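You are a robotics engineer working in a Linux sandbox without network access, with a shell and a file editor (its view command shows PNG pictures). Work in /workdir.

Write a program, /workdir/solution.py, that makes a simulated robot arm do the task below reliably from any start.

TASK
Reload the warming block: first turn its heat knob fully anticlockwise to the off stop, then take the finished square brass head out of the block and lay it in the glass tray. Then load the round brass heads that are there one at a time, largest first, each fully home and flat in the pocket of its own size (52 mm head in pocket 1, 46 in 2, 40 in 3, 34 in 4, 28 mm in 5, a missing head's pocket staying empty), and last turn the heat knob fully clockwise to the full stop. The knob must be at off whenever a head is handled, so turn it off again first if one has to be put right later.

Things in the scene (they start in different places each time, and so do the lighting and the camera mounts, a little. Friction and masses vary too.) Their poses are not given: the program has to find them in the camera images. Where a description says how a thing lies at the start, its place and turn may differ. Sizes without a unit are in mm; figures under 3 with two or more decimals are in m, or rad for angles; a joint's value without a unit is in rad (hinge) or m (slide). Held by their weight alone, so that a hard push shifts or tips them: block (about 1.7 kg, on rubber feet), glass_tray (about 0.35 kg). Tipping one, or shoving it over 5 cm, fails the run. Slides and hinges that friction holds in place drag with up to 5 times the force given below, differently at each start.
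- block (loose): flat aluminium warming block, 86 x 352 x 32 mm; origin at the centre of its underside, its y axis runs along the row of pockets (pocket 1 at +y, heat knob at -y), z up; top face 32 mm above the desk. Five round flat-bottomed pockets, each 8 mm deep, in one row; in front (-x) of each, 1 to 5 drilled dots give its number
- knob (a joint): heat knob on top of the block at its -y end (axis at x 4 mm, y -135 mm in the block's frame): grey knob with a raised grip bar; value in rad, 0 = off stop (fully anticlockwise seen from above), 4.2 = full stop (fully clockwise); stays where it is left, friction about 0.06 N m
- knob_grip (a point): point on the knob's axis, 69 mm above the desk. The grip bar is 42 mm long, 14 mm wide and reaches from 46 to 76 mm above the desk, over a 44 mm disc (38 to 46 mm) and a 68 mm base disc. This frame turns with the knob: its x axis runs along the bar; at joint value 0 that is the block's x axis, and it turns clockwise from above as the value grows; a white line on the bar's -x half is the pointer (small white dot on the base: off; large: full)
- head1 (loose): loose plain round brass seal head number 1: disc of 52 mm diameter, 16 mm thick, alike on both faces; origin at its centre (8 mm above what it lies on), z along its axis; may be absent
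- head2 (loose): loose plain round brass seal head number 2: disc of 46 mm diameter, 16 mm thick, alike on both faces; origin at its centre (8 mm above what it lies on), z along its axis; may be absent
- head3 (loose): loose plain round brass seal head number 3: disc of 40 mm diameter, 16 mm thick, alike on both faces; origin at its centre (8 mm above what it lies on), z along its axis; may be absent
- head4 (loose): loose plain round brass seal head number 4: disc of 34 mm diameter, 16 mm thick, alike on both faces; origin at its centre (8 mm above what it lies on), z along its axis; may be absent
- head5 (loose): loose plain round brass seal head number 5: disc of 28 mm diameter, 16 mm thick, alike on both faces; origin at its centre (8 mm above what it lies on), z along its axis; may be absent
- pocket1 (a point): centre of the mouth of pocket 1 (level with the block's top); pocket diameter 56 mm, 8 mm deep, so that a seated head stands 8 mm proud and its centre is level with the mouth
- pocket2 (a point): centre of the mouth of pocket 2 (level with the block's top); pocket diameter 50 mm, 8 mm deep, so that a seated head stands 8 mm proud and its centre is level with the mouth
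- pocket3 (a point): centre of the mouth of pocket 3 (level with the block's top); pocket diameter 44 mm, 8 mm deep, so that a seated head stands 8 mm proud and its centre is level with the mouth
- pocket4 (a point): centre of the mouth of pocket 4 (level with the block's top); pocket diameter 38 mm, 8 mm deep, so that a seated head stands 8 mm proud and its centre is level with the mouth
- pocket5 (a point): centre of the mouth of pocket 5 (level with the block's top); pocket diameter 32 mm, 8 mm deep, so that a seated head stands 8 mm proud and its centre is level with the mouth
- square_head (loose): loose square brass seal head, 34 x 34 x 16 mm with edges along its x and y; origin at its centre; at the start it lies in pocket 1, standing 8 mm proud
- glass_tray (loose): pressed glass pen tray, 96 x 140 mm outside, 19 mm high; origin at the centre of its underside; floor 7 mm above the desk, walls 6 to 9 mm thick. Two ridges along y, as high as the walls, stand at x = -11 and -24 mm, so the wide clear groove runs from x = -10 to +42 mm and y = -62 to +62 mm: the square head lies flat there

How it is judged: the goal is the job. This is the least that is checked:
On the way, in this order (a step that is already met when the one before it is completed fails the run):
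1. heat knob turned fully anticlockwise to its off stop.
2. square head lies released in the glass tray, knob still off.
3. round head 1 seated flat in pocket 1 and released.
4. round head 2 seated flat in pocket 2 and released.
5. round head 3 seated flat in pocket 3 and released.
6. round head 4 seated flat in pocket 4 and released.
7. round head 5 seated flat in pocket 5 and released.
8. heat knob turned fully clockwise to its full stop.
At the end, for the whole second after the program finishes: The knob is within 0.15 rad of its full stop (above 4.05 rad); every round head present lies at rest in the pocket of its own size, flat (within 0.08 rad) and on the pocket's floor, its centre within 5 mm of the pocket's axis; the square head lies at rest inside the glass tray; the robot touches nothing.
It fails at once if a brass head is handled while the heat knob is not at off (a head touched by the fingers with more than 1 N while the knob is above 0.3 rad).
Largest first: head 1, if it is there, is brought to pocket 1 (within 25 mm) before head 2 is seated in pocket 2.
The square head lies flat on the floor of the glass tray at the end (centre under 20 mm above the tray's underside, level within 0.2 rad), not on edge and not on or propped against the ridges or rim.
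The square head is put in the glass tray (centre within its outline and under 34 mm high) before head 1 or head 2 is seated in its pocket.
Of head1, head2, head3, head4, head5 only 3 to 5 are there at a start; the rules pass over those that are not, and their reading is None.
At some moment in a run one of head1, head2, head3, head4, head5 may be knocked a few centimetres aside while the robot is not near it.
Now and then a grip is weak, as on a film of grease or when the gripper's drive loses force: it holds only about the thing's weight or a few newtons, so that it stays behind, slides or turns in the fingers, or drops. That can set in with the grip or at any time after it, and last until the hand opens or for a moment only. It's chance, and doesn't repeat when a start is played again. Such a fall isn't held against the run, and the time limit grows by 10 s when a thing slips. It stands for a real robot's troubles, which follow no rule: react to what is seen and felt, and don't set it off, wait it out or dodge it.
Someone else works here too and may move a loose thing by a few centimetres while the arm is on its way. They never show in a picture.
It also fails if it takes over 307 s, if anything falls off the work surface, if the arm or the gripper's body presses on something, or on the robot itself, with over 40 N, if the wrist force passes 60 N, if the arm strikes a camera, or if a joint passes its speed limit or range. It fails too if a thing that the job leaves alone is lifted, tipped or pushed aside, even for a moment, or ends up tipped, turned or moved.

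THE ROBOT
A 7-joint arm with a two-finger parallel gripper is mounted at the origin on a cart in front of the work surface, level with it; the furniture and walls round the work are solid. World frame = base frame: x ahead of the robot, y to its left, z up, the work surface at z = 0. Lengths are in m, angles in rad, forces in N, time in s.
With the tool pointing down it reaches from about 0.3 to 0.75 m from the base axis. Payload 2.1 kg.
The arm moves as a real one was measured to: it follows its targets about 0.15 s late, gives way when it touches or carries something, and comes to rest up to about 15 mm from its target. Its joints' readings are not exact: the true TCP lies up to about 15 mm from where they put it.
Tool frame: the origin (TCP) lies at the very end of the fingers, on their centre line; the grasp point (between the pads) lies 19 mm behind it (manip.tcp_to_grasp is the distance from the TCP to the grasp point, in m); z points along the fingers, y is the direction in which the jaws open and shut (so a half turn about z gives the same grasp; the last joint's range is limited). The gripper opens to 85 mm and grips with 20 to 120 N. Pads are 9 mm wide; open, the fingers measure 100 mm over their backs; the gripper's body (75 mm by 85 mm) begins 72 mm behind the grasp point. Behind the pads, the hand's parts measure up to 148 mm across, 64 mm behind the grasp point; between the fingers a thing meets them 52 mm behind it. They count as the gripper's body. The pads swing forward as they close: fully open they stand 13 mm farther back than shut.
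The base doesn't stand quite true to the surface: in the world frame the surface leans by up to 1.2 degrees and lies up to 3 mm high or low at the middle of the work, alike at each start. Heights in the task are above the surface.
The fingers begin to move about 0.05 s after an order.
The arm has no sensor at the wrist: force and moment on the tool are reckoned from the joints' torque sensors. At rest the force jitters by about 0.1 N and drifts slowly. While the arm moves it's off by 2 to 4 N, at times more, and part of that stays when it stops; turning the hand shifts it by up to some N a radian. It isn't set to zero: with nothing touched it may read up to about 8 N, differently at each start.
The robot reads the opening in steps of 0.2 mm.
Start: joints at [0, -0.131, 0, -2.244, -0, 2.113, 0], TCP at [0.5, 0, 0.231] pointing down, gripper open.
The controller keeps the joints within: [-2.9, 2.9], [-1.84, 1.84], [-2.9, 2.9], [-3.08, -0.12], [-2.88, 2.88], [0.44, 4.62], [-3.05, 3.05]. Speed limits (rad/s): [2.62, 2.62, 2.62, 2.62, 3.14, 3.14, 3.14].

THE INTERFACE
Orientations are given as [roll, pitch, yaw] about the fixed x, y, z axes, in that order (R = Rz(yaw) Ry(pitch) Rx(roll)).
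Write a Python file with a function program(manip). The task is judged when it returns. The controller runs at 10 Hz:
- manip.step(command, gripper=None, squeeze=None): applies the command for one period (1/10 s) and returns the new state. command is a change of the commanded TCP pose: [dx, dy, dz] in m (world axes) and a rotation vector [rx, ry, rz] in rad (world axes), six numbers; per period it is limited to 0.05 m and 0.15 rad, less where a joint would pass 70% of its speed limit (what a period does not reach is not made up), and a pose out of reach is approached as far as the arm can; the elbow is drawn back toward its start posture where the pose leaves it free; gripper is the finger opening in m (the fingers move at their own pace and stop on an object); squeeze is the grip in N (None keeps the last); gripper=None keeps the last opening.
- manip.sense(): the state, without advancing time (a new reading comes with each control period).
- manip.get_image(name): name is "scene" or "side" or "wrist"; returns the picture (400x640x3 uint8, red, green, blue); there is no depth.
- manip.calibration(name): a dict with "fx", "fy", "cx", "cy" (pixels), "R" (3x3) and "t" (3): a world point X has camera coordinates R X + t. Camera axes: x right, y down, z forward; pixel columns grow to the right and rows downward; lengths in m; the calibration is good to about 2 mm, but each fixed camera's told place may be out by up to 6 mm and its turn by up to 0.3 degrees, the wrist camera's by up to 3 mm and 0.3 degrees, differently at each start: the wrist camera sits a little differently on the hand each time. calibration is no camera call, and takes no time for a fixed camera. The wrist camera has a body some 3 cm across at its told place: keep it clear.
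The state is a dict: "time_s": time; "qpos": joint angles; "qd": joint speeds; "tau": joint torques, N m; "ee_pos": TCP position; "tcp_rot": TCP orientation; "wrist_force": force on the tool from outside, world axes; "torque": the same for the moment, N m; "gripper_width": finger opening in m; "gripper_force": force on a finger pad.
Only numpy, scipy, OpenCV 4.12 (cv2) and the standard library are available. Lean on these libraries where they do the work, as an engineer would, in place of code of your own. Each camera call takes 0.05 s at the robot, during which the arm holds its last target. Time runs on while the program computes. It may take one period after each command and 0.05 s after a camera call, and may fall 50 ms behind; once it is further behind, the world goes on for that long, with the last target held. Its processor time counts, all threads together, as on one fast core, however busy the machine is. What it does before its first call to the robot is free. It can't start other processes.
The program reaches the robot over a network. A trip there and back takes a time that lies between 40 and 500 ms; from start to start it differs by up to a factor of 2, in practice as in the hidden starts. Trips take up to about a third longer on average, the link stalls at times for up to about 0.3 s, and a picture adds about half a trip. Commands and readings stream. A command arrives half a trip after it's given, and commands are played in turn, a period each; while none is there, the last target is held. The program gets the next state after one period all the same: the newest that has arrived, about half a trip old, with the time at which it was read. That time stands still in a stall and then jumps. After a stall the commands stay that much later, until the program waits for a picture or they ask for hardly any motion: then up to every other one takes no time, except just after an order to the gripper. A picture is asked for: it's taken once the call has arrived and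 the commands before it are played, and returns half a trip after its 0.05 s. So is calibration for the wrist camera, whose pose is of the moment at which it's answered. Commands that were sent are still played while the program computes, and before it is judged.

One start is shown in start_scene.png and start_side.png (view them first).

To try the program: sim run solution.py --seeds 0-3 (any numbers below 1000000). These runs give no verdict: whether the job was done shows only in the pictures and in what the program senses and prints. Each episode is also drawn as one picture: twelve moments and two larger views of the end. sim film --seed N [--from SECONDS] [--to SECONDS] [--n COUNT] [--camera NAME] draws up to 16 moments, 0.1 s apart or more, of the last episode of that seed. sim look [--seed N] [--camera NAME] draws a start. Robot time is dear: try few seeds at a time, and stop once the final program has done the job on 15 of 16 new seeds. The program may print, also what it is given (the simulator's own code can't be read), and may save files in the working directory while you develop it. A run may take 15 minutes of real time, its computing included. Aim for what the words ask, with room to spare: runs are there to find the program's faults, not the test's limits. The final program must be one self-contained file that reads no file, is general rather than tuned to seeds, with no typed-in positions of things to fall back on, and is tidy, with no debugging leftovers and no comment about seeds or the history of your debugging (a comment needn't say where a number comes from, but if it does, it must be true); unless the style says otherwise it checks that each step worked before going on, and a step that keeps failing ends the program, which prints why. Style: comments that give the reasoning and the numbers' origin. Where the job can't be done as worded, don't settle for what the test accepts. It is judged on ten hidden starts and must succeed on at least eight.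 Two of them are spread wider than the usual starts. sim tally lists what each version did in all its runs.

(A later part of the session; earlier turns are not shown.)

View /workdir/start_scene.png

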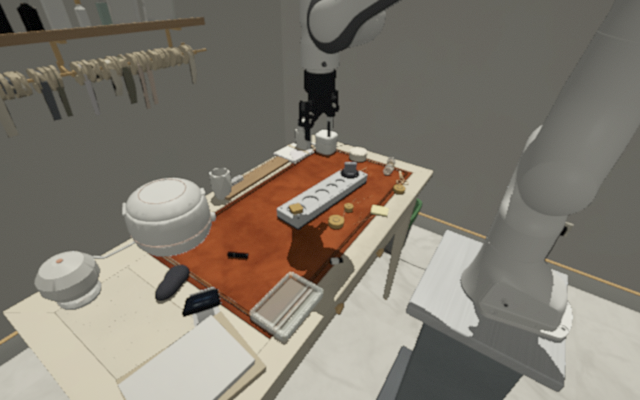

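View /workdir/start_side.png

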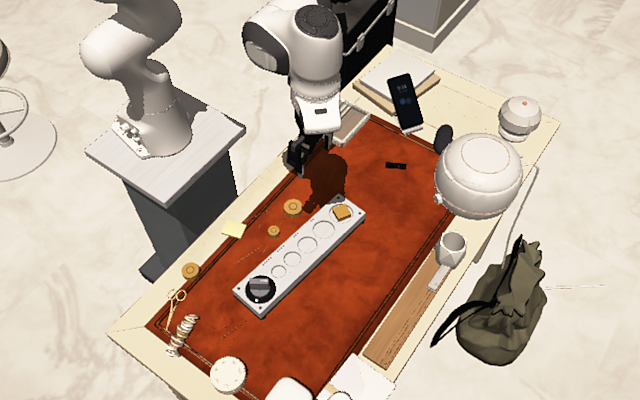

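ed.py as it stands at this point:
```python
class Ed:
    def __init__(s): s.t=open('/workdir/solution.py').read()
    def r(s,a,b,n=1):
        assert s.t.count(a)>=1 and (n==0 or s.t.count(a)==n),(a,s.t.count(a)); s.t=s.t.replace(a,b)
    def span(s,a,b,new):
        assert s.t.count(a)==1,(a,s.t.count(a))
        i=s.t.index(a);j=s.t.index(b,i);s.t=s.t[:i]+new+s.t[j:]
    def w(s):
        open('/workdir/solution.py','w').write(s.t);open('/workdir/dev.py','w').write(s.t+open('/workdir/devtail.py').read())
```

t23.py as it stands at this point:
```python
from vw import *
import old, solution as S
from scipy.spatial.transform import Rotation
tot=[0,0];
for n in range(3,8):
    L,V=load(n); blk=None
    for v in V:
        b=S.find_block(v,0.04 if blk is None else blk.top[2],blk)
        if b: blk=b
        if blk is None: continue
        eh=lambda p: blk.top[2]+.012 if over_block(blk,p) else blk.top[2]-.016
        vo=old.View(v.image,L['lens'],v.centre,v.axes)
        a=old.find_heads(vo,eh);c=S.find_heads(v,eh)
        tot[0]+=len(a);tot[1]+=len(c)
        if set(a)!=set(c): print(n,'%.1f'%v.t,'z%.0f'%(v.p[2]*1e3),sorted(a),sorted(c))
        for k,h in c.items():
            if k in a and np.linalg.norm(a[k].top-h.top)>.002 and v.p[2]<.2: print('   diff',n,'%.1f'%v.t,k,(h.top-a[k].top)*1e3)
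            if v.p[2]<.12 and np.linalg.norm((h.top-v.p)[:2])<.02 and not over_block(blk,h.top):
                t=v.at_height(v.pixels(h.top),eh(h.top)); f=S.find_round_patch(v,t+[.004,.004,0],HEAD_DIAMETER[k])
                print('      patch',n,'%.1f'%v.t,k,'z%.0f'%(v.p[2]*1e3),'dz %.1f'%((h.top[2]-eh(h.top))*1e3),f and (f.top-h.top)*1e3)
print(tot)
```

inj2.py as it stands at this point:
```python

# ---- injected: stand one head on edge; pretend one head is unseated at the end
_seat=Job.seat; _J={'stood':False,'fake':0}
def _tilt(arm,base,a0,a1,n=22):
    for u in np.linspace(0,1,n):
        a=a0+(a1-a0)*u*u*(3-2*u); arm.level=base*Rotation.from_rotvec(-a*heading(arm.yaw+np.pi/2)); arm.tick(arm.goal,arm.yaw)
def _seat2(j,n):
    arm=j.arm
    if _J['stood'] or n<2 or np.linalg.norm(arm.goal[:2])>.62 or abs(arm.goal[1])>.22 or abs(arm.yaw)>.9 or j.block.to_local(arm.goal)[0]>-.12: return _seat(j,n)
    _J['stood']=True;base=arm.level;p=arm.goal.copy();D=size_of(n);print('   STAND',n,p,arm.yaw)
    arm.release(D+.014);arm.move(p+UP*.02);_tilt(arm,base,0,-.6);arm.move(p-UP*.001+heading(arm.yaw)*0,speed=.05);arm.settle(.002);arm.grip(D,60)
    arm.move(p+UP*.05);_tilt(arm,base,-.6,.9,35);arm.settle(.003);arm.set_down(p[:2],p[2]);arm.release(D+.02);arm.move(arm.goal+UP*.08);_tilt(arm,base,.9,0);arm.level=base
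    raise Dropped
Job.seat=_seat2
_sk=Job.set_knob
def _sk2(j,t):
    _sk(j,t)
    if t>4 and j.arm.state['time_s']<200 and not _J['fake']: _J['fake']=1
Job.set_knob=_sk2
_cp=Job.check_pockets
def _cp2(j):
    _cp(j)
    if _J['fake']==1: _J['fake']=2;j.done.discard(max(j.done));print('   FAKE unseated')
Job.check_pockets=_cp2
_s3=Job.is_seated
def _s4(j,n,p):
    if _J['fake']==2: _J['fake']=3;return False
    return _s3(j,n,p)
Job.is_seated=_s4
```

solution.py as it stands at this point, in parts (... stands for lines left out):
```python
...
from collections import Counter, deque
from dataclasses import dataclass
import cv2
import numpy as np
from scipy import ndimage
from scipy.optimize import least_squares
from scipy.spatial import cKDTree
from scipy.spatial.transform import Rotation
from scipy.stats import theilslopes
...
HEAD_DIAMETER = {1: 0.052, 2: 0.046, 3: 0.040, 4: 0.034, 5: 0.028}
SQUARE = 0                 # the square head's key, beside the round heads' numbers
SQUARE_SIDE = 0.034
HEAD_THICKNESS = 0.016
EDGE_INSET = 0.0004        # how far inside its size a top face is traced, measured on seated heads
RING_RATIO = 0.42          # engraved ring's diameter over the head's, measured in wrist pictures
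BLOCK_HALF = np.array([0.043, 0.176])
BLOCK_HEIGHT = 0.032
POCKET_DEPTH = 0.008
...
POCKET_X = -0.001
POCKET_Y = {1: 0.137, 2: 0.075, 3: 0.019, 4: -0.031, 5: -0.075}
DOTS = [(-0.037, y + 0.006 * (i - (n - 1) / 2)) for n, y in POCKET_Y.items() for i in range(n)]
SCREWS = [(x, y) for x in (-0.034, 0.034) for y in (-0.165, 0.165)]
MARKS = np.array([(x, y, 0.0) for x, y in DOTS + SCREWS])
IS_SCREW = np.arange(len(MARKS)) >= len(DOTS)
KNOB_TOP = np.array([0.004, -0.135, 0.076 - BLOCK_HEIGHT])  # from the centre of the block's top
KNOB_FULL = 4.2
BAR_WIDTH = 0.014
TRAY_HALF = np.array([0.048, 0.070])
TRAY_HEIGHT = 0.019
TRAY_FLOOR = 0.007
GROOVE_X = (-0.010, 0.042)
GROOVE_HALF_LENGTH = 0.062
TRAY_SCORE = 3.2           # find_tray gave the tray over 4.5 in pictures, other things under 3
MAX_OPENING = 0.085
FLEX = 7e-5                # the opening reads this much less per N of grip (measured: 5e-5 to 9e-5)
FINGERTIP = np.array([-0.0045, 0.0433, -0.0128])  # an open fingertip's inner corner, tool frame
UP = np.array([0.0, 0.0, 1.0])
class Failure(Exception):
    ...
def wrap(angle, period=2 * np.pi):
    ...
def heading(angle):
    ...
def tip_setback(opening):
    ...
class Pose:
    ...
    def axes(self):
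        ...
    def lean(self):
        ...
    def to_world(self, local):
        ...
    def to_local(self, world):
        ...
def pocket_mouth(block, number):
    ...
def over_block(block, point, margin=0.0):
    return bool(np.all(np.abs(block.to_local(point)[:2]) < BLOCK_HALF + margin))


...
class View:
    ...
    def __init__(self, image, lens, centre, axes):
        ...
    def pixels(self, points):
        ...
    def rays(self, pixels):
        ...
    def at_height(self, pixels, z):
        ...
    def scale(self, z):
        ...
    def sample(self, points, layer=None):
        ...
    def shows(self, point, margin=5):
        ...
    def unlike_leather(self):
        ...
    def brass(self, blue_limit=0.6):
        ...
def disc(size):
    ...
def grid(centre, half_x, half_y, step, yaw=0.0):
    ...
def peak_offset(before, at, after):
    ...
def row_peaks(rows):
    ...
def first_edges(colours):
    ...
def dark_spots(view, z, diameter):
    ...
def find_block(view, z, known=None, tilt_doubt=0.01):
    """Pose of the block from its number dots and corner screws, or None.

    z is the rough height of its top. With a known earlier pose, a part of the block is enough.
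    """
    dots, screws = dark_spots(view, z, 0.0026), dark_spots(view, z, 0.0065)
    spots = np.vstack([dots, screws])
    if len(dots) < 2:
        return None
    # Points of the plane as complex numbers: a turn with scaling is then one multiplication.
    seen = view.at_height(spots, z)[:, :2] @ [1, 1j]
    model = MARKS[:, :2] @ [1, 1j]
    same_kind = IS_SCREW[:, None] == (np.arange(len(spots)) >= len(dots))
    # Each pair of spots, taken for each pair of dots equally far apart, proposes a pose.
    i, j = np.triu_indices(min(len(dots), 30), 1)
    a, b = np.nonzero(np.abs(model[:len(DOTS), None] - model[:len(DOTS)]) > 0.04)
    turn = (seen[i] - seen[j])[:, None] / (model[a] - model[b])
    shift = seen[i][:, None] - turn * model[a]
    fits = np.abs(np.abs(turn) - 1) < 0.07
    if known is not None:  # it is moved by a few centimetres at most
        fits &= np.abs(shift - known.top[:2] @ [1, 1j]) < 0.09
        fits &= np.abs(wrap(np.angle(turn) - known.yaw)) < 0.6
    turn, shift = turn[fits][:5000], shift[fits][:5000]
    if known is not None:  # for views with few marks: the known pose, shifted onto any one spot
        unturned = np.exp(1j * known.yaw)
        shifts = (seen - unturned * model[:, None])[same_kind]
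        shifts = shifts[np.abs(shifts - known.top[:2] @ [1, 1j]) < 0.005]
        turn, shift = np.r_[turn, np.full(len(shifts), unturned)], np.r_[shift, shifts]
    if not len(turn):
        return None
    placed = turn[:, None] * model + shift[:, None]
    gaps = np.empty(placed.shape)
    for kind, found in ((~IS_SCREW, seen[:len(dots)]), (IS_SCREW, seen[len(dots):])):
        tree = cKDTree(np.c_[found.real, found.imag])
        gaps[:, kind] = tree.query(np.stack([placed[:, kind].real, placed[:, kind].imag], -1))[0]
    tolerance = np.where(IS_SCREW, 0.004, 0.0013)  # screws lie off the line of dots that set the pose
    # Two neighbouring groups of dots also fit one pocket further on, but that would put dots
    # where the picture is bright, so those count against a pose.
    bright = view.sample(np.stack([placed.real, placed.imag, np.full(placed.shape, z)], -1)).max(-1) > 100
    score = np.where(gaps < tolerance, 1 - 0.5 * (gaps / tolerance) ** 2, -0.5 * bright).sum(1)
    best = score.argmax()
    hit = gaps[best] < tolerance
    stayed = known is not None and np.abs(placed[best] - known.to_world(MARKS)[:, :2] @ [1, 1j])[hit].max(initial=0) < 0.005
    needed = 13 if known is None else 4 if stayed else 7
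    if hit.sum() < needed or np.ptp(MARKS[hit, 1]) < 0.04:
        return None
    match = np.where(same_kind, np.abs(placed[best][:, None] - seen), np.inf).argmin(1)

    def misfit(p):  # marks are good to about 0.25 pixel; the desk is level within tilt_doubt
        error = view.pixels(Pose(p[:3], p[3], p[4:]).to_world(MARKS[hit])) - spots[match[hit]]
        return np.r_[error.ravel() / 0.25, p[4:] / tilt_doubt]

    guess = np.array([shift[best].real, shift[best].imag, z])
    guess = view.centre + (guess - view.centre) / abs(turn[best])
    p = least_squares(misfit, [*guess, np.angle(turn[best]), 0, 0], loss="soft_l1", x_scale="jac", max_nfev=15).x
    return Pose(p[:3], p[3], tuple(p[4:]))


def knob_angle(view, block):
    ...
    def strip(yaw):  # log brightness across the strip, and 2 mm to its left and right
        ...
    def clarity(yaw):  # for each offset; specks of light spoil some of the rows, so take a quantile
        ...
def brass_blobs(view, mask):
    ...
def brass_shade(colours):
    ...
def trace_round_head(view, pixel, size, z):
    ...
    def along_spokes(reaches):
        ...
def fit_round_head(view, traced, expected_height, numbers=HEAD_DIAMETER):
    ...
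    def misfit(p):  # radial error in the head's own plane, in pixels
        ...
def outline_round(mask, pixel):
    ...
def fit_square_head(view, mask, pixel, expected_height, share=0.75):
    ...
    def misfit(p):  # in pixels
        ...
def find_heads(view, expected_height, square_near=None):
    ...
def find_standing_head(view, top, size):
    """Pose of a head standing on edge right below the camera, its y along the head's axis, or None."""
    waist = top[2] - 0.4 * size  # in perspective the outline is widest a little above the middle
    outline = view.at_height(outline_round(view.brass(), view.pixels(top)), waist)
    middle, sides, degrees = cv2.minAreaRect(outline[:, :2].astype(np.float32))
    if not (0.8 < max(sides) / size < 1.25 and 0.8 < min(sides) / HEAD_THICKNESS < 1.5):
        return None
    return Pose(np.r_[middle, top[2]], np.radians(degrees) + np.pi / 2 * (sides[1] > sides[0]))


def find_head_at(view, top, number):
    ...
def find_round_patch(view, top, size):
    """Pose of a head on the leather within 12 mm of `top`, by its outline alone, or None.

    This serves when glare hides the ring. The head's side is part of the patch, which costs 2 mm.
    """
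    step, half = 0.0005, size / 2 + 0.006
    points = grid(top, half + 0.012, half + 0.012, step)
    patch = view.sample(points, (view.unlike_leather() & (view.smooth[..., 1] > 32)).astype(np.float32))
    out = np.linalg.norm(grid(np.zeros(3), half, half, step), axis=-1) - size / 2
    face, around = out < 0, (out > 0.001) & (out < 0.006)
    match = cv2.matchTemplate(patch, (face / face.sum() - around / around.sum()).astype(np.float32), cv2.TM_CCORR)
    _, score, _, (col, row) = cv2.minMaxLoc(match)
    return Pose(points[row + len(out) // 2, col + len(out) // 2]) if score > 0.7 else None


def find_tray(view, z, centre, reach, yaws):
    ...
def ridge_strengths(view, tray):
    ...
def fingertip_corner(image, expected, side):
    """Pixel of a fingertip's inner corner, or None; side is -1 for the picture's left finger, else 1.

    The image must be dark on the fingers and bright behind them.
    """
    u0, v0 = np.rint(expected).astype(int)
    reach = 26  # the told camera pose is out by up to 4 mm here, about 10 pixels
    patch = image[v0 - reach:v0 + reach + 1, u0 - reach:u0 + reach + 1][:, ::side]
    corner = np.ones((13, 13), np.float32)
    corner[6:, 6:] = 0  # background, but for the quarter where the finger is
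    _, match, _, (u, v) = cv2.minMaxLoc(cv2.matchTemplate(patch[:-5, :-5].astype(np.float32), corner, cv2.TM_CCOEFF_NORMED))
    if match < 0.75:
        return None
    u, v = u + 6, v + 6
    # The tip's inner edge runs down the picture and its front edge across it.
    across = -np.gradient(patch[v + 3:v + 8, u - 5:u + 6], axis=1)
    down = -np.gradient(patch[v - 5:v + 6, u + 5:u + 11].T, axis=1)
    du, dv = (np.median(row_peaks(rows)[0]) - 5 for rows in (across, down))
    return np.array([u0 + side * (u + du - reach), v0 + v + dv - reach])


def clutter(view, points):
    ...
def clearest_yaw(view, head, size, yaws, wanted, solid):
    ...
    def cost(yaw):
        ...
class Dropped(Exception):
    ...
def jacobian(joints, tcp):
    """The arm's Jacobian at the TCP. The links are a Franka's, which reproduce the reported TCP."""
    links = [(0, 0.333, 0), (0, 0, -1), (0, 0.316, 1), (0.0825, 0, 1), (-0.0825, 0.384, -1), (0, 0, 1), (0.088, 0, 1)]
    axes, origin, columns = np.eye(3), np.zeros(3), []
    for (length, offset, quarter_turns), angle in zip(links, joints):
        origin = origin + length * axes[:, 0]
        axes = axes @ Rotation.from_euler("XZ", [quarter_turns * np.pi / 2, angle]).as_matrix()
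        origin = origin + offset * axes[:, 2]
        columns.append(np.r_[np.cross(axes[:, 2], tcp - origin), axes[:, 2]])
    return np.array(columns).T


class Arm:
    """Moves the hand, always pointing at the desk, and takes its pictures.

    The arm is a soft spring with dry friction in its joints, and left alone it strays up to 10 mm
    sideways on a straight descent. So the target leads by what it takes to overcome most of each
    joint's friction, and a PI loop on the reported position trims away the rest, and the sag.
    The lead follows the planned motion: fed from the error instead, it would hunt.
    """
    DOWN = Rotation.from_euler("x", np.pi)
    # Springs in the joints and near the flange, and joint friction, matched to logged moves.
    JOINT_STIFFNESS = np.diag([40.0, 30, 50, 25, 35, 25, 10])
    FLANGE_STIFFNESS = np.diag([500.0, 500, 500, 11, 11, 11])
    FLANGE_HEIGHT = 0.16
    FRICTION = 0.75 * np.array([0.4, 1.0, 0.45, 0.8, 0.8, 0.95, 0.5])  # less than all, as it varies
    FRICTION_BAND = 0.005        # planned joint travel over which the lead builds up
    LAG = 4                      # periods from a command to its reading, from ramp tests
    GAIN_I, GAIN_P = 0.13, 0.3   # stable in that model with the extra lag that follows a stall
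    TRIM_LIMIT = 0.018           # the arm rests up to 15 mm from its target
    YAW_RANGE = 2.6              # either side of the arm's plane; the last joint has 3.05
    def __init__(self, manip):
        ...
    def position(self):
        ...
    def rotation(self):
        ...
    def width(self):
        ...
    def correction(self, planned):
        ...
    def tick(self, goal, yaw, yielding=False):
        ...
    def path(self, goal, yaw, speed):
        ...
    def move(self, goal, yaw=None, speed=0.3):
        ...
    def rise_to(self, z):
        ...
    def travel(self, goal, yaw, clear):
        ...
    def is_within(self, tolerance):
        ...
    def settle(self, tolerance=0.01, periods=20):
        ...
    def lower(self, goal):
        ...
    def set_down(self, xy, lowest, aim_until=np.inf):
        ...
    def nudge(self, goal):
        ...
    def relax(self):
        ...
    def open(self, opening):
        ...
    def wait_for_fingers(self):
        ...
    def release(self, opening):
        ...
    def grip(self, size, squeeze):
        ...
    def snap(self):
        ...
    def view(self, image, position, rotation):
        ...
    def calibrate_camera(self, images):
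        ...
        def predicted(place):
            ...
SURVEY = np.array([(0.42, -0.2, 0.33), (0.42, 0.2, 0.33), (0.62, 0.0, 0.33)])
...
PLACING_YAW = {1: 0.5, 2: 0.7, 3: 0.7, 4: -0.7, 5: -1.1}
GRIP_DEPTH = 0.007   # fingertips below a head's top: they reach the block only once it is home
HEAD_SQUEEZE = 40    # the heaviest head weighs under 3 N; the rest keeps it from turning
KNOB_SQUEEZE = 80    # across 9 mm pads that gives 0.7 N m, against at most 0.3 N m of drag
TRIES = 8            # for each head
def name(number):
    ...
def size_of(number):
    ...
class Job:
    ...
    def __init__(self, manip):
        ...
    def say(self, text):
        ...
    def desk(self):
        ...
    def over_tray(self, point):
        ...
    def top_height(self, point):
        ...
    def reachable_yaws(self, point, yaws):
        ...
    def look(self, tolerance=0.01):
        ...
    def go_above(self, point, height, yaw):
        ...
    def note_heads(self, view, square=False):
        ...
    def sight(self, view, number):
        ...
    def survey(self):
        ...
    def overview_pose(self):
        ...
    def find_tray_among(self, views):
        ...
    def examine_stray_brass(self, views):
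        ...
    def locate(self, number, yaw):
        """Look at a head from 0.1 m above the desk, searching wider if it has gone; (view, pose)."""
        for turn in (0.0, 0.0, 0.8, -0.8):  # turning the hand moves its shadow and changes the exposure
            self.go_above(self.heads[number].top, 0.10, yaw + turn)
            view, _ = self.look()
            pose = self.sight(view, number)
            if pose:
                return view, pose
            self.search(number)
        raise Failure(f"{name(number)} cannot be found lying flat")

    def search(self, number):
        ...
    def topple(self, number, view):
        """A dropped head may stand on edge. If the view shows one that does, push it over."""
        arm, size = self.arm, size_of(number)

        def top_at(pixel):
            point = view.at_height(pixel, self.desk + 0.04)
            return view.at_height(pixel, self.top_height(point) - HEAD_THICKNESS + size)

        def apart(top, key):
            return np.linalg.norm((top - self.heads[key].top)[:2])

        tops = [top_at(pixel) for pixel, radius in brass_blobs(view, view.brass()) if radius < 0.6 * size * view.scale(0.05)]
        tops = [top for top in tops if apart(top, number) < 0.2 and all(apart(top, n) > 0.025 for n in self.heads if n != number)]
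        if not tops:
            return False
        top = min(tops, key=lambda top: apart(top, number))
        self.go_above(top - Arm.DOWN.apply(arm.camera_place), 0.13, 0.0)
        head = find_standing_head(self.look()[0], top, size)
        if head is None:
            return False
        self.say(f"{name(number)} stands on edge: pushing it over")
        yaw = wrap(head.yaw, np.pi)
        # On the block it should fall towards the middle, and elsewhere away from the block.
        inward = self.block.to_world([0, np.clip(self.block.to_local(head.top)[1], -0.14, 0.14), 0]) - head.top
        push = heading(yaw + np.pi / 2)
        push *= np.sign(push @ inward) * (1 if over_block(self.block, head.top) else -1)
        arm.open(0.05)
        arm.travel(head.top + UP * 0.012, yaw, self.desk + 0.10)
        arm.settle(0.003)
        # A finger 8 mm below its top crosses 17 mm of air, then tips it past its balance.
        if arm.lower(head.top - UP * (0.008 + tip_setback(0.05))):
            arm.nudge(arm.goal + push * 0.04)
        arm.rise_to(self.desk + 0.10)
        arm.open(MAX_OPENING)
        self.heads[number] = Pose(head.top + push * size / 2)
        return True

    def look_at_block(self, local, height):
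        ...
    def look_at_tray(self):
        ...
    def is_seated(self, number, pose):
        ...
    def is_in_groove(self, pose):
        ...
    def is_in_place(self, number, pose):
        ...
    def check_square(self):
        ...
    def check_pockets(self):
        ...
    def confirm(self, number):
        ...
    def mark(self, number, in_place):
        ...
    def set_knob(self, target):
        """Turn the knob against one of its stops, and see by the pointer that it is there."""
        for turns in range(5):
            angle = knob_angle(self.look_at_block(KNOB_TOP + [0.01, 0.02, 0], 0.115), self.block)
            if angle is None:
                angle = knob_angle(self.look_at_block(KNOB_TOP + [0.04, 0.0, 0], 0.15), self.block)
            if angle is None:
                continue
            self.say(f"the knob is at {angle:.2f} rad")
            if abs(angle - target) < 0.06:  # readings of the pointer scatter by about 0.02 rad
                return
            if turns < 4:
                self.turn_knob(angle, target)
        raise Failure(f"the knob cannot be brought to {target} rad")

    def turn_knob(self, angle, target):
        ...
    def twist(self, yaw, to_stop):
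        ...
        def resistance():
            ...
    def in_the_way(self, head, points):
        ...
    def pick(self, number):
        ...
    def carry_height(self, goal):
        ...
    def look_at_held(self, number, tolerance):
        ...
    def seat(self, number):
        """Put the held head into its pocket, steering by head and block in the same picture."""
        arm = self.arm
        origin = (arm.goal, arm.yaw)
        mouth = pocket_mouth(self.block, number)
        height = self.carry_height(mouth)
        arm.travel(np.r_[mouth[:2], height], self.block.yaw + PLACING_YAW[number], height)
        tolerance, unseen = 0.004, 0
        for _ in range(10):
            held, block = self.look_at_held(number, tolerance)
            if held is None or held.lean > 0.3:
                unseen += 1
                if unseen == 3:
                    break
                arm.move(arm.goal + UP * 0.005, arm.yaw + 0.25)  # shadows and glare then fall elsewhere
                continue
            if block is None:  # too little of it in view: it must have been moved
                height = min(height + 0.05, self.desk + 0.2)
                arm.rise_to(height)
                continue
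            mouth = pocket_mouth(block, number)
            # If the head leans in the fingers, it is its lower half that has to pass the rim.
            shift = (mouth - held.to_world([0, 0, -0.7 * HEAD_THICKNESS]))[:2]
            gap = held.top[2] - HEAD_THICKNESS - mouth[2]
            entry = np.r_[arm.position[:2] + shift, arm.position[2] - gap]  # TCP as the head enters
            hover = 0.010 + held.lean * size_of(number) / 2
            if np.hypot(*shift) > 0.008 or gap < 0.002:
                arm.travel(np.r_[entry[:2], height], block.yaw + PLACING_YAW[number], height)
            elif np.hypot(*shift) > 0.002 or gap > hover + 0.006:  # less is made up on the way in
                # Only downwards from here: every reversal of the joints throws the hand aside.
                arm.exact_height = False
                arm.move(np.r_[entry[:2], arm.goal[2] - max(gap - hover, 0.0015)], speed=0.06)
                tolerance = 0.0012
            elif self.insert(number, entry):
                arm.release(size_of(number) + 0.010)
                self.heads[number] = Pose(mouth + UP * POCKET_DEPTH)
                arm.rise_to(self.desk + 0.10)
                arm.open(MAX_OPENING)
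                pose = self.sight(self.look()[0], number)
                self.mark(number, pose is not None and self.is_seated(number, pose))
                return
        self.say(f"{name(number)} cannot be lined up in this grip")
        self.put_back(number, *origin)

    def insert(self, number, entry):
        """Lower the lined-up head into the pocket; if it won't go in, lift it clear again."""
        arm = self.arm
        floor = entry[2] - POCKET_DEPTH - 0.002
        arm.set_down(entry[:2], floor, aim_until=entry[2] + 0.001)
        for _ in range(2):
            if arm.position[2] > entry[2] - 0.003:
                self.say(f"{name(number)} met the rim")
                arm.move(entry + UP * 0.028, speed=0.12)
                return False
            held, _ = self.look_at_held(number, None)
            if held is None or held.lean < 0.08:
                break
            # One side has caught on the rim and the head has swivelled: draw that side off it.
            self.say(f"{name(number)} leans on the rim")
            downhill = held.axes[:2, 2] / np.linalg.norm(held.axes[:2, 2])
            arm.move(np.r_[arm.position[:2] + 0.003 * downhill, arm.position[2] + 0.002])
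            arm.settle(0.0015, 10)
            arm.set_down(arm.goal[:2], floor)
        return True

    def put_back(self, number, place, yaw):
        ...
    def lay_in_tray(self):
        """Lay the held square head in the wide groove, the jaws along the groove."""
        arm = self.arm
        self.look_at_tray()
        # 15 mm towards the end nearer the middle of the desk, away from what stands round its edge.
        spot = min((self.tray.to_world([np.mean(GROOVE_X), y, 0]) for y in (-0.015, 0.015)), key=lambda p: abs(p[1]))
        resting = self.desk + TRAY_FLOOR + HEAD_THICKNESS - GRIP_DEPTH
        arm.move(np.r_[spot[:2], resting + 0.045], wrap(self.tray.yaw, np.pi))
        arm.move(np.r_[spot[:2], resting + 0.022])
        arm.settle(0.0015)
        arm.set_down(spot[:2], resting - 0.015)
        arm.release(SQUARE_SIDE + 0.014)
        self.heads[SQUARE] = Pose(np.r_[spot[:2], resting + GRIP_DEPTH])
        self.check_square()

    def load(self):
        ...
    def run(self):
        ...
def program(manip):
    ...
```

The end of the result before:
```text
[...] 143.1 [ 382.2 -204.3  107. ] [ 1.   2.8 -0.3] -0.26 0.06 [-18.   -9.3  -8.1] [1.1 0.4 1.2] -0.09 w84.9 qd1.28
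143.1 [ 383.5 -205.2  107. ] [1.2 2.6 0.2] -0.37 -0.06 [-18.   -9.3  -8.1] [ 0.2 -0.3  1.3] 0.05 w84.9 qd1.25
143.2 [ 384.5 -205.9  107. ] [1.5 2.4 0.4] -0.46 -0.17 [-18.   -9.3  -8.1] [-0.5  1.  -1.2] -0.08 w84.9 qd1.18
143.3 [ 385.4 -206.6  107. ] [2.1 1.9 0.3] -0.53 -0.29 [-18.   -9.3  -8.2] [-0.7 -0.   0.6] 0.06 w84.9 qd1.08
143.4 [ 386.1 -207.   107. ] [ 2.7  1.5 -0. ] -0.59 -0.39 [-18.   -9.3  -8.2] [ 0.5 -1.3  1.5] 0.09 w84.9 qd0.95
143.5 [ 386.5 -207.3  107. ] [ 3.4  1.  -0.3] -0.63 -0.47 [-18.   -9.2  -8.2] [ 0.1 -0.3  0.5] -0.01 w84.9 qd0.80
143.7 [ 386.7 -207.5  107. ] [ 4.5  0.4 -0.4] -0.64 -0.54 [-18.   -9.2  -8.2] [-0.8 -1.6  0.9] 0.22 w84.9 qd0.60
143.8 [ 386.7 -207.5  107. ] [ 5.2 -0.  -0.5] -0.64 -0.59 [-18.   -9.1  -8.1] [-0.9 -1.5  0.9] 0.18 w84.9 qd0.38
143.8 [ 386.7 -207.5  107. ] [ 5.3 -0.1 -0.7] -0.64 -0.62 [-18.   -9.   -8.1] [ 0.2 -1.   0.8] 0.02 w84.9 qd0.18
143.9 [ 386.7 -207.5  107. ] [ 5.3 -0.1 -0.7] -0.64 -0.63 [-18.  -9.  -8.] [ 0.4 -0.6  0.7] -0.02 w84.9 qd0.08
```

```bash
cd /workdir && cat > e36.py <<'E'
from ed import Ed
e=Ed()
e.span('''        # A finger 8 mm below''','''        arm.rise_to(self.desk + 0.10)
        arm.open(MAX_OPENING)
        self.heads[number] = Pose(head.top + push''','''        # A finger crosses 17 mm of air and tips it. Pushed level, the pad would hold its rising
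        # edge down and it would only slide, so the finger rises with it.
        if arm.lower(head.top - UP * (0.015 + tip_setback(0.05))):
            arm.nudge(arm.goal + 0.042 * push + 0.014 * UP)
''')
e.r("outline_round(view.brass(), view.pixels(top)), waist)","outline_round(view.brass(0.5), view.pixels(top)), waist)")
e.r('''        tops = [top_at(pixel) for pixel, radius in brass_blobs(view, view.brass()) if radius < 0.6 * size * view.scale(0.05)]
        tops = [top for top in tops if apart(top, number) < 0.2 and all(apart(top, n) > 0.025 for n in self.heads if n != number)]
''','''        blobs = brass_blobs(view, view.brass(0.5))  # strict, to leave out yellow paper in shadow
        tops = [top_at(pixel) for pixel, radius in blobs if radius < 0.6 * size * view.scale(0.05)]
        others = set(self.heads) - {number}
        tops = [top for top in tops if apart(top, number) < 0.2 and all(apart(top, n) > 0.025 for n in others)]
''')
e.r('''    """Pose of a head on the leather within 12 mm of `top`, by its outline alone, or None.

    This serves when glare hides the ring. The head's side is part of the patch, which costs 2 mm.
    """
''','''    """Pose of a head on the leather within 12 mm of `top`, so overexposed that its ring is gone, or None."""
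''')
e.r("(view.unlike_leather() & (view.smooth[..., 1] > 32)).astype(np.float32))","(view.smooth[..., 1] > 200).astype(np.float32))")
e.r('''        for turn in (0.0, 0.0, 0.8, -0.8):  # turning the hand moves its shadow and changes the exposure
''','''        # Turning the hand moves its shadow and changes the exposure.
        for attempt, turn in enumerate((0.0, 0.0, 0.8, -0.8, 0.0)):
            if attempt:
                self.search(number)
''')
e.r('''                return view, pose
            self.search(number)
''','''                return view, pose
''')
e.r("TRIM_LIMIT = 0.018           # the arm rests up to 15 mm from its target","TRIM_LIMIT = 0.03            # the arm rests up to 15 mm from its target; clipped commands add to that")
e.r("for turns in range(5):","for turns in range(6):");e.r("if turns < 4:","if turns < 5:")
e.w()
E
python3 e36.py; python3 t23.py 2>&1 | grep "patch 4"; awk 'length>120{print FILENAME": "FNR": "length}' solution.py; python3 -m pyflakes solution.py 2>&1 | head; sed -n '/^# --.* the job/,/# ---- the heads/p' solution.py
```

```text
      patch 4 51.6 1 z109 dz 2.0 [ 0.3  0.4 -2. ]
      patch 4 54.0 1 z34 dz 2.5 [ 0.6  0.7 -2.5]
      patch 4 72.2 2 z31 dz -0.8 [-0.3 -0.2  0.8]
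      patch 4 89.5 3 z110 dz 4.8 [ 0.5  1.1 -4.8]
      patch 4 94.1 3 z106 dz 3.5 [ 0.5  0.8 -3.5]
solution.py: 279: 124
solution.py: 549: 124
solution.py: 701: 122
solution.py: 931: 127
solution.py: 976: 124
# ------------------------------------------------------------------------------------- the job

# Hand places from which the wrist camera covers the part of the desk that the arm can reach.
SURVEY = np.array([(0.42, -0.2, 0.33), (0.42, 0.2, 0.33), (0.62, 0.0, 0.33)])
# Hand yaw over each pocket, from the block's. A slant puts the fingers beside the neighbouring
# heads (at pocket 5, the knob) and not between them, and the camera over the longer row of dots.
PLACING_YAW = {1: 0.5, 2: 0.7, 3: 0.7, 4: -0.7, 5: -1.1}
GRIP_DEPTH = 0.007   # fingertips below a head's top: they reach the block only once it is home
HEAD_SQUEEZE = 40    # the heaviest head weighs under 3 N; the rest keeps it from turning
KNOB_SQUEEZE = 80    # across 9 mm pads that gives 0.7 N m, against at most 0.3 N m of drag
TRIES = 8            # for each head


def name(number):
    return "the square head" if number == SQUARE else f"head {number}"


def size_of(number):
    return SQUARE_SIDE if number == SQUARE else HEAD_DIAMETER[number]


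class Job:
    """What is known about the scene, and the steps of the task."""

    def __init__(self, manip):
        self.arm = Arm(manip)
        self.block = self.tray = None
        self.heads = {}      # number: pose at which it was last seen
        self.done = set()    # heads last seen in their proper places
        self.tries = Counter()

    def say(self, text):
        print(f"{self.arm.state['time_s']:5.1f} s  {text}")

    @property
    def desk(self):
        """Height of the desk as the arm reports it; it varies by some millimetres with place."""
        return self.block.top[2] - BLOCK_HEIGHT

    def over_tray(self, point):
        return bool(np.all(np.abs(self.tray.to_local(point)[:2]) < TRAY_HALF))

    def top_height(self, point):
        """Where the top of a head lying at this place is to be expected."""
        if over_block(self.block, point):  # 8 mm proud in a pocket, 16 mm beside one
            return self.block.top[2] + 0.012
        if self.over_tray(point):
            return self.desk + TRAY_FLOOR + HEAD_THICKNESS
        return self.desk + HEAD_THICKNESS

    def reachable_yaws(self, point, yaws):
        return [yaw for yaw in yaws if abs(yaw - np.arctan2(point[1], point[0])) <= Arm.YAW_RANGE]

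    # ---- looking

    def look(self, tolerance=0.01):
        """Stand still, take a picture, and update the block's pose; (view, block seen in it)."""
        if tolerance:
            self.arm.settle(tolerance)
        view = self.arm.view(*self.arm.snap())
        block = find_block(view, self.block.top[2], self.block)
        if block:
            self.block = block
            for number in self.done - {SQUARE}:  # seated heads go where the block goes
                self.heads[number] = Pose(pocket_mouth(block, number) + UP * POCKET_DEPTH)
        return view, block

    def go_above(self, point, height, yaw):
        """Take the empty hand to a height above the desk, passing 25 mm clear of the knob."""
        self.arm.travel(np.r_[point[:2], self.desk + height], yaw, self.desk + 0.10)

    def note_heads(self, view, square=False):
        """Find the heads in a view and remember their places; a seated one may have left its own."""
        seen = find_heads(view, self.top_height, self.heads[SQUARE].top if square else None)
        for number, pose in seen.items():
            if number in self.done and number != SQUARE:
                if np.linalg.norm((pose.top - pocket_mouth(self.block, number))[:2]) < 0.012:
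                    continue
                self.done.discard(number)
            self.heads[number] = pose
        return seen

    def sight(self, view, number):
        """Pose of one head in a close view aimed at it, or None."""
        pose = self.note_heads(view, number == SQUARE).get(number)
        if pose:
            return pose
        # Glare can take a head's colour or its ring, so try harder where it ought to be.
        last = self.heads[number].top
        top = view.at_height(view.pixels(last), self.top_height(last))
        if number == SQUARE:  # the tray's rim may hide an edge; haze takes its blue/green up to 0.71
            fits = (fit_square_head(view, view.brass(limit), view.pixels(top), self.top_height, 0.55) for limit in (0.6, 0.75))
            return next(filter(None, fits), None)
        pose = find_head_at(view, top, number)
        if pose is None and not over_block(self.block, top):
            pose = find_round_patch(view, top, size_of(number))
        return pose

    def survey(self):
        """Find everything, and calibrate the camera and the hand's lean on the way."""
        arm = self.arm
        shots = [arm.snap()]
        for place in SURVEY:
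            arm.move(place, 0.0)
            arm.settle()
            shots.append(arm.snap())
        blocks = (find_block(arm.view(*shot), BLOCK_HEIGHT + 0.005, tilt_doubt=0.05) for shot in shots[::-1])
        self.block = next(filter(None, blocks), None)
        if not self.block:
            raise Failure("the block is nowhere to be seen")
        arm.move(*self.overview_pose())
        arm.settle()
        shots.append(arm.snap())
        if not arm.calibrate_camera([shot[0] for shot in shots]):
            self.say("fingertips not made out: using the camera's told place")
        # The joints' errors and the base's lean add up to a few degrees; the block shows how much.
        block = find_block(arm.view(*shots[-1]), self.block.top[2], self.block, tilt_doubt=0.05) or self.block
        arm.level = Rotation.from_rotvec([*block.tilt, 0.0]).inv()
        views = [arm.view(*shot) for shot in shots]
        self.block = find_block(views[-1], block.top[2], block) or block
        self.find_tray_among(views[1:-1])
        for view in views:
            self.note_heads(view)
        self.heads[SQUARE] = Pose(pocket_mouth(self.block, 1) + UP * POCKET_DEPTH)
        self.examine_stray_brass(views)
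        numbers = sorted(set(self.heads) - {SQUARE})
        if len(numbers) < 3:
            raise Failure(f"there should be at least three round heads, but I see only {numbers}")
        self.say(f"found the block, the tray and heads {numbers}")

    def overview_pose(self):
        """From here the block fills the picture's width, above the fingers."""
        return self.block.to_world([0.02, 0.01, 0.19]), self.block.yaw

    def find_tray_among(self, views):
        yaws = np.arange(-np.pi / 2, np.pi / 2, 0.1)
        found = [(*find_tray(view, self.desk + TRAY_HEIGHT, view.centre + [0.05, 0, 0], 0.3, yaws), view) for view in views]
        score, tray, _ = max(found, key=lambda result: result[0])
        if score < TRAY_SCORE:
            raise Failure("the glass tray is nowhere to be seen")
        self.tray = tray

    def examine_stray_brass(self, views):
        """Take a closer look at any head-sized brass in reach that isn't a known head.

        A head that was overlooked could not be loaded later without breaking the order.
        """
        examined = []
        for view in views:
            for pixel, size in brass_blobs(view, view.brass()):
                point = view.at_height(pixel, self.desk + HEAD_THICKNESS)
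                explained = examined + [head.top for head in self.heads.values()]
                red, green, _ = view.sample(grid(point, 0.04, 0.04, 0.004)).reshape(-1, 3).T
                if (len(examined) < 3 and size > 0.011 * view.scale(point[2]) and np.mean(red > 2 * green) > 0.15
                        and 0.28 < np.linalg.norm(point[:2]) < 0.7 and not over_block(self.block, point, 0.02)
                        and all(np.linalg.norm((point - other)[:2]) > 0.035 for other in explained)):
                    examined.append(point)
                    self.go_above(point, 0.2, 0.0)
                    self.note_heads(self.look()[0])

    def locate(self, number, yaw):
        """Look at a head from 0.1 m above the desk, searching wider if it has gone; (view, pose)."""
        # Turning the hand moves its shadow and changes the exposure.
        for attempt, turn in enumerate((0.0, 0.0, 0.8, -0.8, 0.0)):
            if attempt:
                self.search(number)
            self.go_above(self.heads[number].top, 0.10, yaw + turn)
            view, _ = self.look()
            pose = self.sight(view, number)
            if pose:
                return view, pose
        raise Failure(f"{name(number)} cannot be found lying flat")

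    def search(self, number):
        self.say(f"{name(number)} is not where it was: searching")
        for place in [np.r_[self.heads[number].top[:2] + [0.02, 0], 0.26], *SURVEY]:
            self.arm.travel(place, 0.0, 0.2)
            view, _ = self.look()
            if number in self.note_heads(view, number == SQUARE) or self.topple(number, view):
                return

    def topple(self, number, view):
        """A dropped head may stand on edge. If the view shows one that does, push it over."""
        arm, size = self.arm, size_of(number)

        def top_at(pixel):
            point = view.at_height(pixel, self.desk + 0.04)
            return view.at_height(pixel, self.top_height(point) - HEAD_THICKNESS + size)

        def apart(top, key):
            return np.linalg.norm((top - self.heads[key].top)[:2])

        blobs = brass_blobs(view, view.brass(0.5))  # strict, to leave out yellow paper in shadow
        tops = [top_at(pixel) for pixel, radius in blobs if radius < 0.6 * size * view.scale(0.05)]
        others = set(self.heads) - {number}
        tops = [top for top in tops if apart(top, number) < 0.2 and all(apart(top, n) > 0.025 for n in others)]
        if not tops:
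            return False
        top = min(tops, key=lambda top: apart(top, number))
        self.go_above(top - Arm.DOWN.apply(arm.camera_place), 0.13, 0.0)
        head = find_standing_head(self.look()[0], top, size)
        if head is None:
            return False
        self.say(f"{name(number)} stands on edge: pushing it over")
        yaw = wrap(head.yaw, np.pi)
        # On the block it should fall towards the middle, and elsewhere away from the block.
        inward = self.block.to_world([0, np.clip(self.block.to_local(head.top)[1], -0.14, 0.14), 0]) - head.top
        push = heading(yaw + np.pi / 2)
        push *= np.sign(push @ inward) * (1 if over_block(self.block, head.top) else -1)
        arm.open(0.05)
        arm.travel(head.top + UP * 0.012, yaw, self.desk + 0.10)
        arm.settle(0.003)
        # A finger crosses 17 mm of air and tips it. Pushed level, the pad would hold its rising
        # edge down and it would only slide, so the finger rises with it.
        if arm.lower(head.top - UP * (0.015 + tip_setback(0.05))):
            arm.nudge(arm.goal + 0.042 * push + 0.014 * UP)
        arm.rise_to(self.desk + 0.10)
        arm.open(MAX_OPENING)
        self.heads[number] = Pose(head.top + push * size / 2)
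        return True

    def look_at_block(self, local, height):
        """Look at the block from above a point of it; go back for an overview if it has moved."""
        for _ in range(3):
            aim = self.block.to_world(local)
            self.go_above(aim, height, self.block.yaw)
            view, block = self.look()
            if block and np.linalg.norm((block.to_world(local) - aim)[:2]) < 0.025:
                return view
            if not block:
                self.arm.travel(*self.overview_pose(), self.desk + 0.10)
                self.look()
        raise Failure("the block cannot be made out")

    def look_at_tray(self):
        """Measure the tray from above its far rim, where nothing in the fingers hides it."""
        for height in (0.10, 0.10, 0.2):
            yaw = wrap(self.tray.yaw, np.pi)
            aim = self.tray.top + 0.055 * heading(yaw)
            self.go_above(aim, height, yaw)
            view, _ = self.look()
            z = self.desk + TRAY_HEIGHT
            score, tray = find_tray(view, z, self.tray.top, 0.11, yaw + np.arange(-0.6, 0.61, 0.1))
            if score < TRAY_SCORE:
                continue
            _, tray = find_tray(view, z, tray.top, 0.01, tray.yaw + np.arange(-0.08, 0.081, 0.02))
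            proper, mirrored = ridge_strengths(view, tray)
            if mirrored > 1.5 * proper:  # it lies the other way round
                tray.yaw += np.pi
            moved = np.linalg.norm((tray.top - self.tray.top)[:2])
            self.tray = tray
            if moved < 0.025:
                return view
        raise Failure("the glass tray cannot be made out")

    # ---- judging

    def is_seated(self, number, pose):
        """From a close view. A head caught on the rim leans by 0.15 rad or more and is 4 mm high."""
        x, y, z = self.block.to_local(pose.top) - [POCKET_X, POCKET_Y[number], POCKET_DEPTH]
        return np.hypot(x, y) < 0.0035 and z < 0.003 and pose.lean < 0.11

    def is_in_groove(self, pose):
        """Whether the square head is wholly between ridge and rim, give or take 2 mm of error."""
        x, y, _ = self.tray.to_local(pose.top)
        turn = pose.yaw - self.tray.yaw
        half = SQUARE_SIDE / 2 * (abs(np.cos(turn)) + abs(np.sin(turn))) - 0.002
        return GROOVE_X[0] + half < x < GROOVE_X[1] - half and abs(y) < GROOVE_HALF_LENGTH - half

    def is_in_place(self, number, pose):
        return self.is_in_groove(pose) if number == SQUARE else self.is_seated(number, pose)

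    def check_square(self):
        pose = self.note_heads(self.look_at_tray(), square=True).get(SQUARE)
        if pose is not None and self.is_in_groove(pose):
            self.mark(SQUARE, True)
        else:
            self.confirm(SQUARE)

    def check_pockets(self):
        """One look at the whole block: a head that was seated may have been knocked out since."""
        seen = find_heads(self.look_at_block([0.02, 0.01, 0.0], 0.2), self.top_height)
        for number in self.done - {SQUARE}:
            pose = seen.get(number)
            # From this far only a gross error shows; a head in doubt gets a close look later.
            offset = pose and pose.top - pocket_mouth(self.block, number) - UP * POCKET_DEPTH
            if pose is None or np.hypot(*offset[:2]) > 0.004 or pose.lean > 0.15:
                self.done.discard(number)
                self.heads[number] = pose or self.heads[number]
                self.confirm(number)

    def confirm(self, number):
        """Settle a doubt about a head with a close look at it."""
        _, pose = self.locate(number, self.block.yaw)
        self.mark(number, self.is_in_place(number, pose))

    def mark(self, number, in_place):
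        if in_place:
            self.done.add(number)
        else:
            self.done.discard(number)
        self.say(f"{name(number)} is {'in' if in_place else 'not in'} its place")

    # ---- the knob

    def set_knob(self, target):
        """Turn the knob against one of its stops, and see by the pointer that it is there."""
        for turns in range(6):
            angle = knob_angle(self.look_at_block(KNOB_TOP + [0.01, 0.02, 0], 0.115), self.block)
            if angle is None:
                angle = knob_angle(self.look_at_block(KNOB_TOP + [0.04, 0.0, 0], 0.15), self.block)
            if angle is None:
                continue
            self.say(f"the knob is at {angle:.2f} rad")
            if abs(angle - target) < 0.06:  # readings of the pointer scatter by about 0.02 rad
                return
            if turns < 5:
                self.turn_knob(angle, target)
        raise Failure(f"the knob cannot be brought to {target} rad")

    def turn_knob(self, angle, target):
        """Grip the bar and turn it to the stop, in two strokes if the wrist hasn't the range."""
        arm = self.arm
        axis = self.block.to_world(KNOB_TOP)
        grip = axis - UP * 0.021   # fingertips 9 mm above the disc under the bar
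        opening = 0.066            # 11 mm clear of the bar's corners: the hand can spin round it
        arm.open(opening)
        first = True
        while True:
            to_go = angle - target  # for the hand: the knob's value grows clockwise
            beyond = np.sign(to_go) * 0.1
            starts = self.reachable_yaws(axis, self.block.yaw - angle + np.pi * np.arange(-2, 4))
            for stroke in to_go * np.array([1.0, 0.6, 0.5, 0.4]):
                usable = [yaw for yaw in starts if self.reachable_yaws(axis, [yaw + stroke + beyond])]
                if usable:
                    break
            start = min(usable or starts, key=lambda yaw: abs(yaw - arm.yaw))
            if first:
                arm.move(axis + UP * 0.012, start)
                arm.settle(0.002)
                landed = arm.lower(grip)
            else:
                arm.move(grip, start)
                arm.settle(0.0015)
            gripped = landed and arm.grip(BAR_WIDTH, KNOB_SQUEEZE)
            turned = gripped and self.twist(start + stroke, to_stop=stroke == to_go)
            arm.release(opening)
            if stroke == to_go or not turned:
                break
            angle, first = angle - stroke, False
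        arm.open(MAX_OPENING)

    def twist(self, yaw, to_stop):
        """Turn the gripped knob; False if it jams or forces the fingers open on the way.

        The trim stays off so that the arm yields to the knob's axis and doesn't shift the block.
        """
        arm = self.arm
        sense = np.sign(yaw - arm.yaw)

        def resistance():
            return -sense * arm.state["torque"][2]

        # Wrist and pads twist, so the knob trails the command by 0.1 rad or more.
        poses = list(arm.path(arm.goal, yaw + sense * 0.1 * to_stop, 0.3))
        drag = deque([resistance()], maxlen=3)
        for pose in poses + poses[-1:] * 2:
            arm.tick(*pose, yielding=True)
            # The reading drifts by up to 3 N m a radian and a stop gives some 9, so only a jump counts.
            if (arm.fresh and resistance() > drag[-1] + 1.0) or arm.width > BAR_WIDTH + 0.008:
                return False
            drag.append(resistance())
        # Creep on until the stop pushes back, well short of the 2 N m or so that would spin the block.
        while to_stop and sense * (arm.yaw - yaw) < 0.3 and resistance() < np.mean(drag) + 0.4:
            arm.tick(arm.goal, arm.yaw + sense * 0.02, yielding=True)
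        return True

    # ---- the heads
```

```bash
cd /workdir && cat > e37.py <<'E'
from ed import Ed
e=Ed()
e.r('''            fits = (fit_square_head(view, view.brass(limit), view.pixels(top), self.top_height, 0.55) for limit in (0.6, 0.75))
            return next(filter(None, fits), None)
''','''            masks = (view.brass(limit) for limit in (0.6, 0.75))
            fits = (fit_square_head(view, mask, view.pixels(top), self.top_height, 0.55) for mask in masks)
            return next(filter(None, fits), None)
''')
e.r('''        found = [(*find_tray(view, self.desk + TRAY_HEIGHT, view.centre + [0.05, 0, 0], 0.3, yaws), view) for view in views]
        score, tray, _ = max(''','''        found = [find_tray(view, self.desk + TRAY_HEIGHT, view.centre + [0.05, 0, 0], 0.3, yaws) for view in views]
        score, tray = max(''')
e.r('''    stayed = known is not None and np.abs(placed[best] - known.to_world(MARKS)[:, :2] @ [1, 1j])[hit].max(initial=0) < 0.005
    needed = 13 if known is None else 4 if stayed else 7
''','''    needed = 13  # of the 19 marks; fewer will do to follow it, and fewer still to see that it stayed
    if known is not None:
        moved = np.abs(placed[best] - known.to_world(MARKS)[:, :2] @ [1, 1j])[hit].max(initial=0)
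        needed = 4 if moved < 0.005 else 7
''')
e.r('''    _, match, _, (u, v) = cv2.minMaxLoc(cv2.matchTemplate(patch[:-5, :-5].astype(np.float32), corner, cv2.TM_CCOEFF_NORMED))
''','''    matches = cv2.matchTemplate(patch[:-5, :-5].astype(np.float32), corner, cv2.TM_CCOEFF_NORMED)
    _, match, _, (u, v) = cv2.minMaxLoc(matches)
''')
e.r("gets a close look later.","gets a close look.")
e.r("offset = pose and pose.top - pocket_mouth(self.block, number) - UP * POCKET_DEPTH","offset = pose and pose.top - pocket_mouth(self.block, number)")
e.span('''        self.look_at_tray()
        # 15 mm''','''        arm.release(SQUARE_SIDE + 0.014)''','''        for _ in range(2):
            self.look_at_tray()
            # 15 mm towards the end nearer the middle of the desk, away from what stands round its edge.
            spots = self.tray.to_world([(np.mean(GROOVE_X), y, 0) for y in (-0.015, 0.015)])
            spot = min(spots, key=lambda place: abs(place[1]))
            resting = self.desk + TRAY_FLOOR + HEAD_THICKNESS - GRIP_DEPTH
            arm.move(np.r_[spot[:2], resting + 0.045], wrap(self.tray.yaw, np.pi))
            arm.move(np.r_[spot[:2], resting + 0.022])
            arm.settle(0.0015)
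            arm.set_down(spot[:2], resting - 0.015)
            if arm.position[2] < resting + 0.005:  # on a ridge or the rim it would stop 12 mm high
                break
            self.say("the square head met something above the tray's floor")
''')
e.r('''    return bool(np.all(np.abs(block.to_local(point)[:2]) < BLOCK_HALF + margin))''','''    return bool(np.all(np.abs(block.to_local(point)[:2]) < BLOCK_HALF + margin))''')
e.w()
E
python3 e37.py; sed -n 698,705p solution.py;  awk 'length>120{print FILENAME": "FNR": "$0}' solution.py
sed -i 's/^_sk=Job.set_knob/_mk=Job.mark\ndef _mk2(j,n,ok):\n    _mk(j,n,ok)\n    if _J["stood"] or False: raise Failure("test over")\nJob.mark=_mk2\n_sk=Job.set_knob/; s/or n<2 or/or n<1 or/' inj2.py; cat dev.py inj2.py > devi.py; sim run devi.py --seeds 114 | grep -v 'held t'
```

```text

    def path(self, goal, yaw, speed):
        """Poses of a smooth straight move, one a period; the peak speed is 1.5 times the mean."""
        start, start_yaw = self.goal, self.yaw
        distance, angle = np.linalg.norm(goal - start), abs(yaw - start_yaw)
        # 1.3 rad/s of turn is under half the last joint's limit; 0.7 m/s2 keeps overshoot small.
        seconds = max(1.5 * distance / speed, 1.5 * angle / 1.3, np.sqrt(6 * distance / 0.7), np.sqrt(6 * angle / 4), 0.1)
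        for u in np.linspace(0, 1, int(np.ceil(seconds * 10)) + 1)[1:]:
solution.py: 704:         seconds = max(1.5 * distance / speed, 1.5 * angle / 1.3, np.sqrt(6 * distance / 0.7), np.sqrt(6 * angle / 4), 0.1)
seed 114: ran (172.22 s, 1.01 s of it while the program computed)
  peaks (forces smoothed over 0.04 s; joint_speed as a share of its limit): {'wrist_N': 11.85, 'joint_speed': 0.7}; upsets: ['head1 knocked at 8.6 s']
  printed:
    cam True [-1.7 -0.8 -2.3]
     12.4 s  found the block, the tray and heads [1, 2, 3, 4]
     14.9 s  the knob is at 2.96 rad
          grip t=18.9 size 14 w 9.9 f 80 [ 0.9 -0.7  1.2]
          grip t=27.1 size 14 w 10.2 f 80 [-0.1  2.1 -1.1]
     32.7 s  the knob is at 0.00 rad
          grip t=38.3 size 34 w 31.0 f 40 [ 0.4 -1.   1.9]
          set_down t=45.9 from 34.7 to 13.5 above lowest [2.6 1.2]
          groove [ 18.6 -12.8  -0. ] -0.01
     48.8 s  the square head is in its place
          grip t=54.3 size 52 w 48.8 f 43 [1.7 0.8 2.2]
          set_down t=62.0 from 20.9 to 2.7 above lowest [1.9 0.3]
          seated? 1 [1.9 0.3 0.2] [-15.4  20.8]
     64.0 s  head 1 is in its place
          grip t=71.6 size 46 w 42.6 f 42 [ 0.9 -0.3  1.2]
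     72.2 s  head 2 slipped out of the fingers
          grip t=79.3 size 46 w 42.3 f 41 [-0.5 -0.2  1.4]
          set_down t=88.8 from 20.9 to 2.6 above lowest [0.3 0.1]
          seated? 2 [ 1.3  0.9 -0.4] [10.7 13.8]
     90.9 s  head 2 is in its place
          grip t=97.2 size 40 w 36.6 f 40 [1.3 1.2 1.4]
          set_down t=105.5 from 22.1 to 2.2 above lowest [-0.1  0.1]
          seated? 3 [ 0.2 -0.1  0.1] [3.2 7.1]
    107.7 s  head 3 is in its place
          grip t=115.7 size 34 w 30.4 f 40 [0.3 0.  1.2]
       STAND 4 [ 0.4 -0.2  0. ] -0.5091525441096866
          grip t=122.5 size 34 w 29.6 f 62 [-0.9 -0.7  0.8]
          set_down t=131.6 from 50.1 to 2.4 above lowest [ 1.6 -1.2]
    135.3 s  head 4 slipped out of the fingers
    136.7 s  head 4 is not where it was: searching
    141.1 s  head 4 stands on edge: pushing it over
          grip t=159.8 size 34 w 30.1 f 40 [ 0.8 -0.7  2. ]
          set_down t=168.7 from 22.6 to 1.5 above lowest [0.1 0.2]
          seated? 4 [-0.9  0.9  1.2] [12.1 38. ]
    170.8 s  head 4 is in its place
    170.8 s  stopped: test over
    level [21.6 34.2 -0. ]
    d/r019.pkl.274
seed 114 drawn, picture: /workdir/pics/film_25_114.png
1 run
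```

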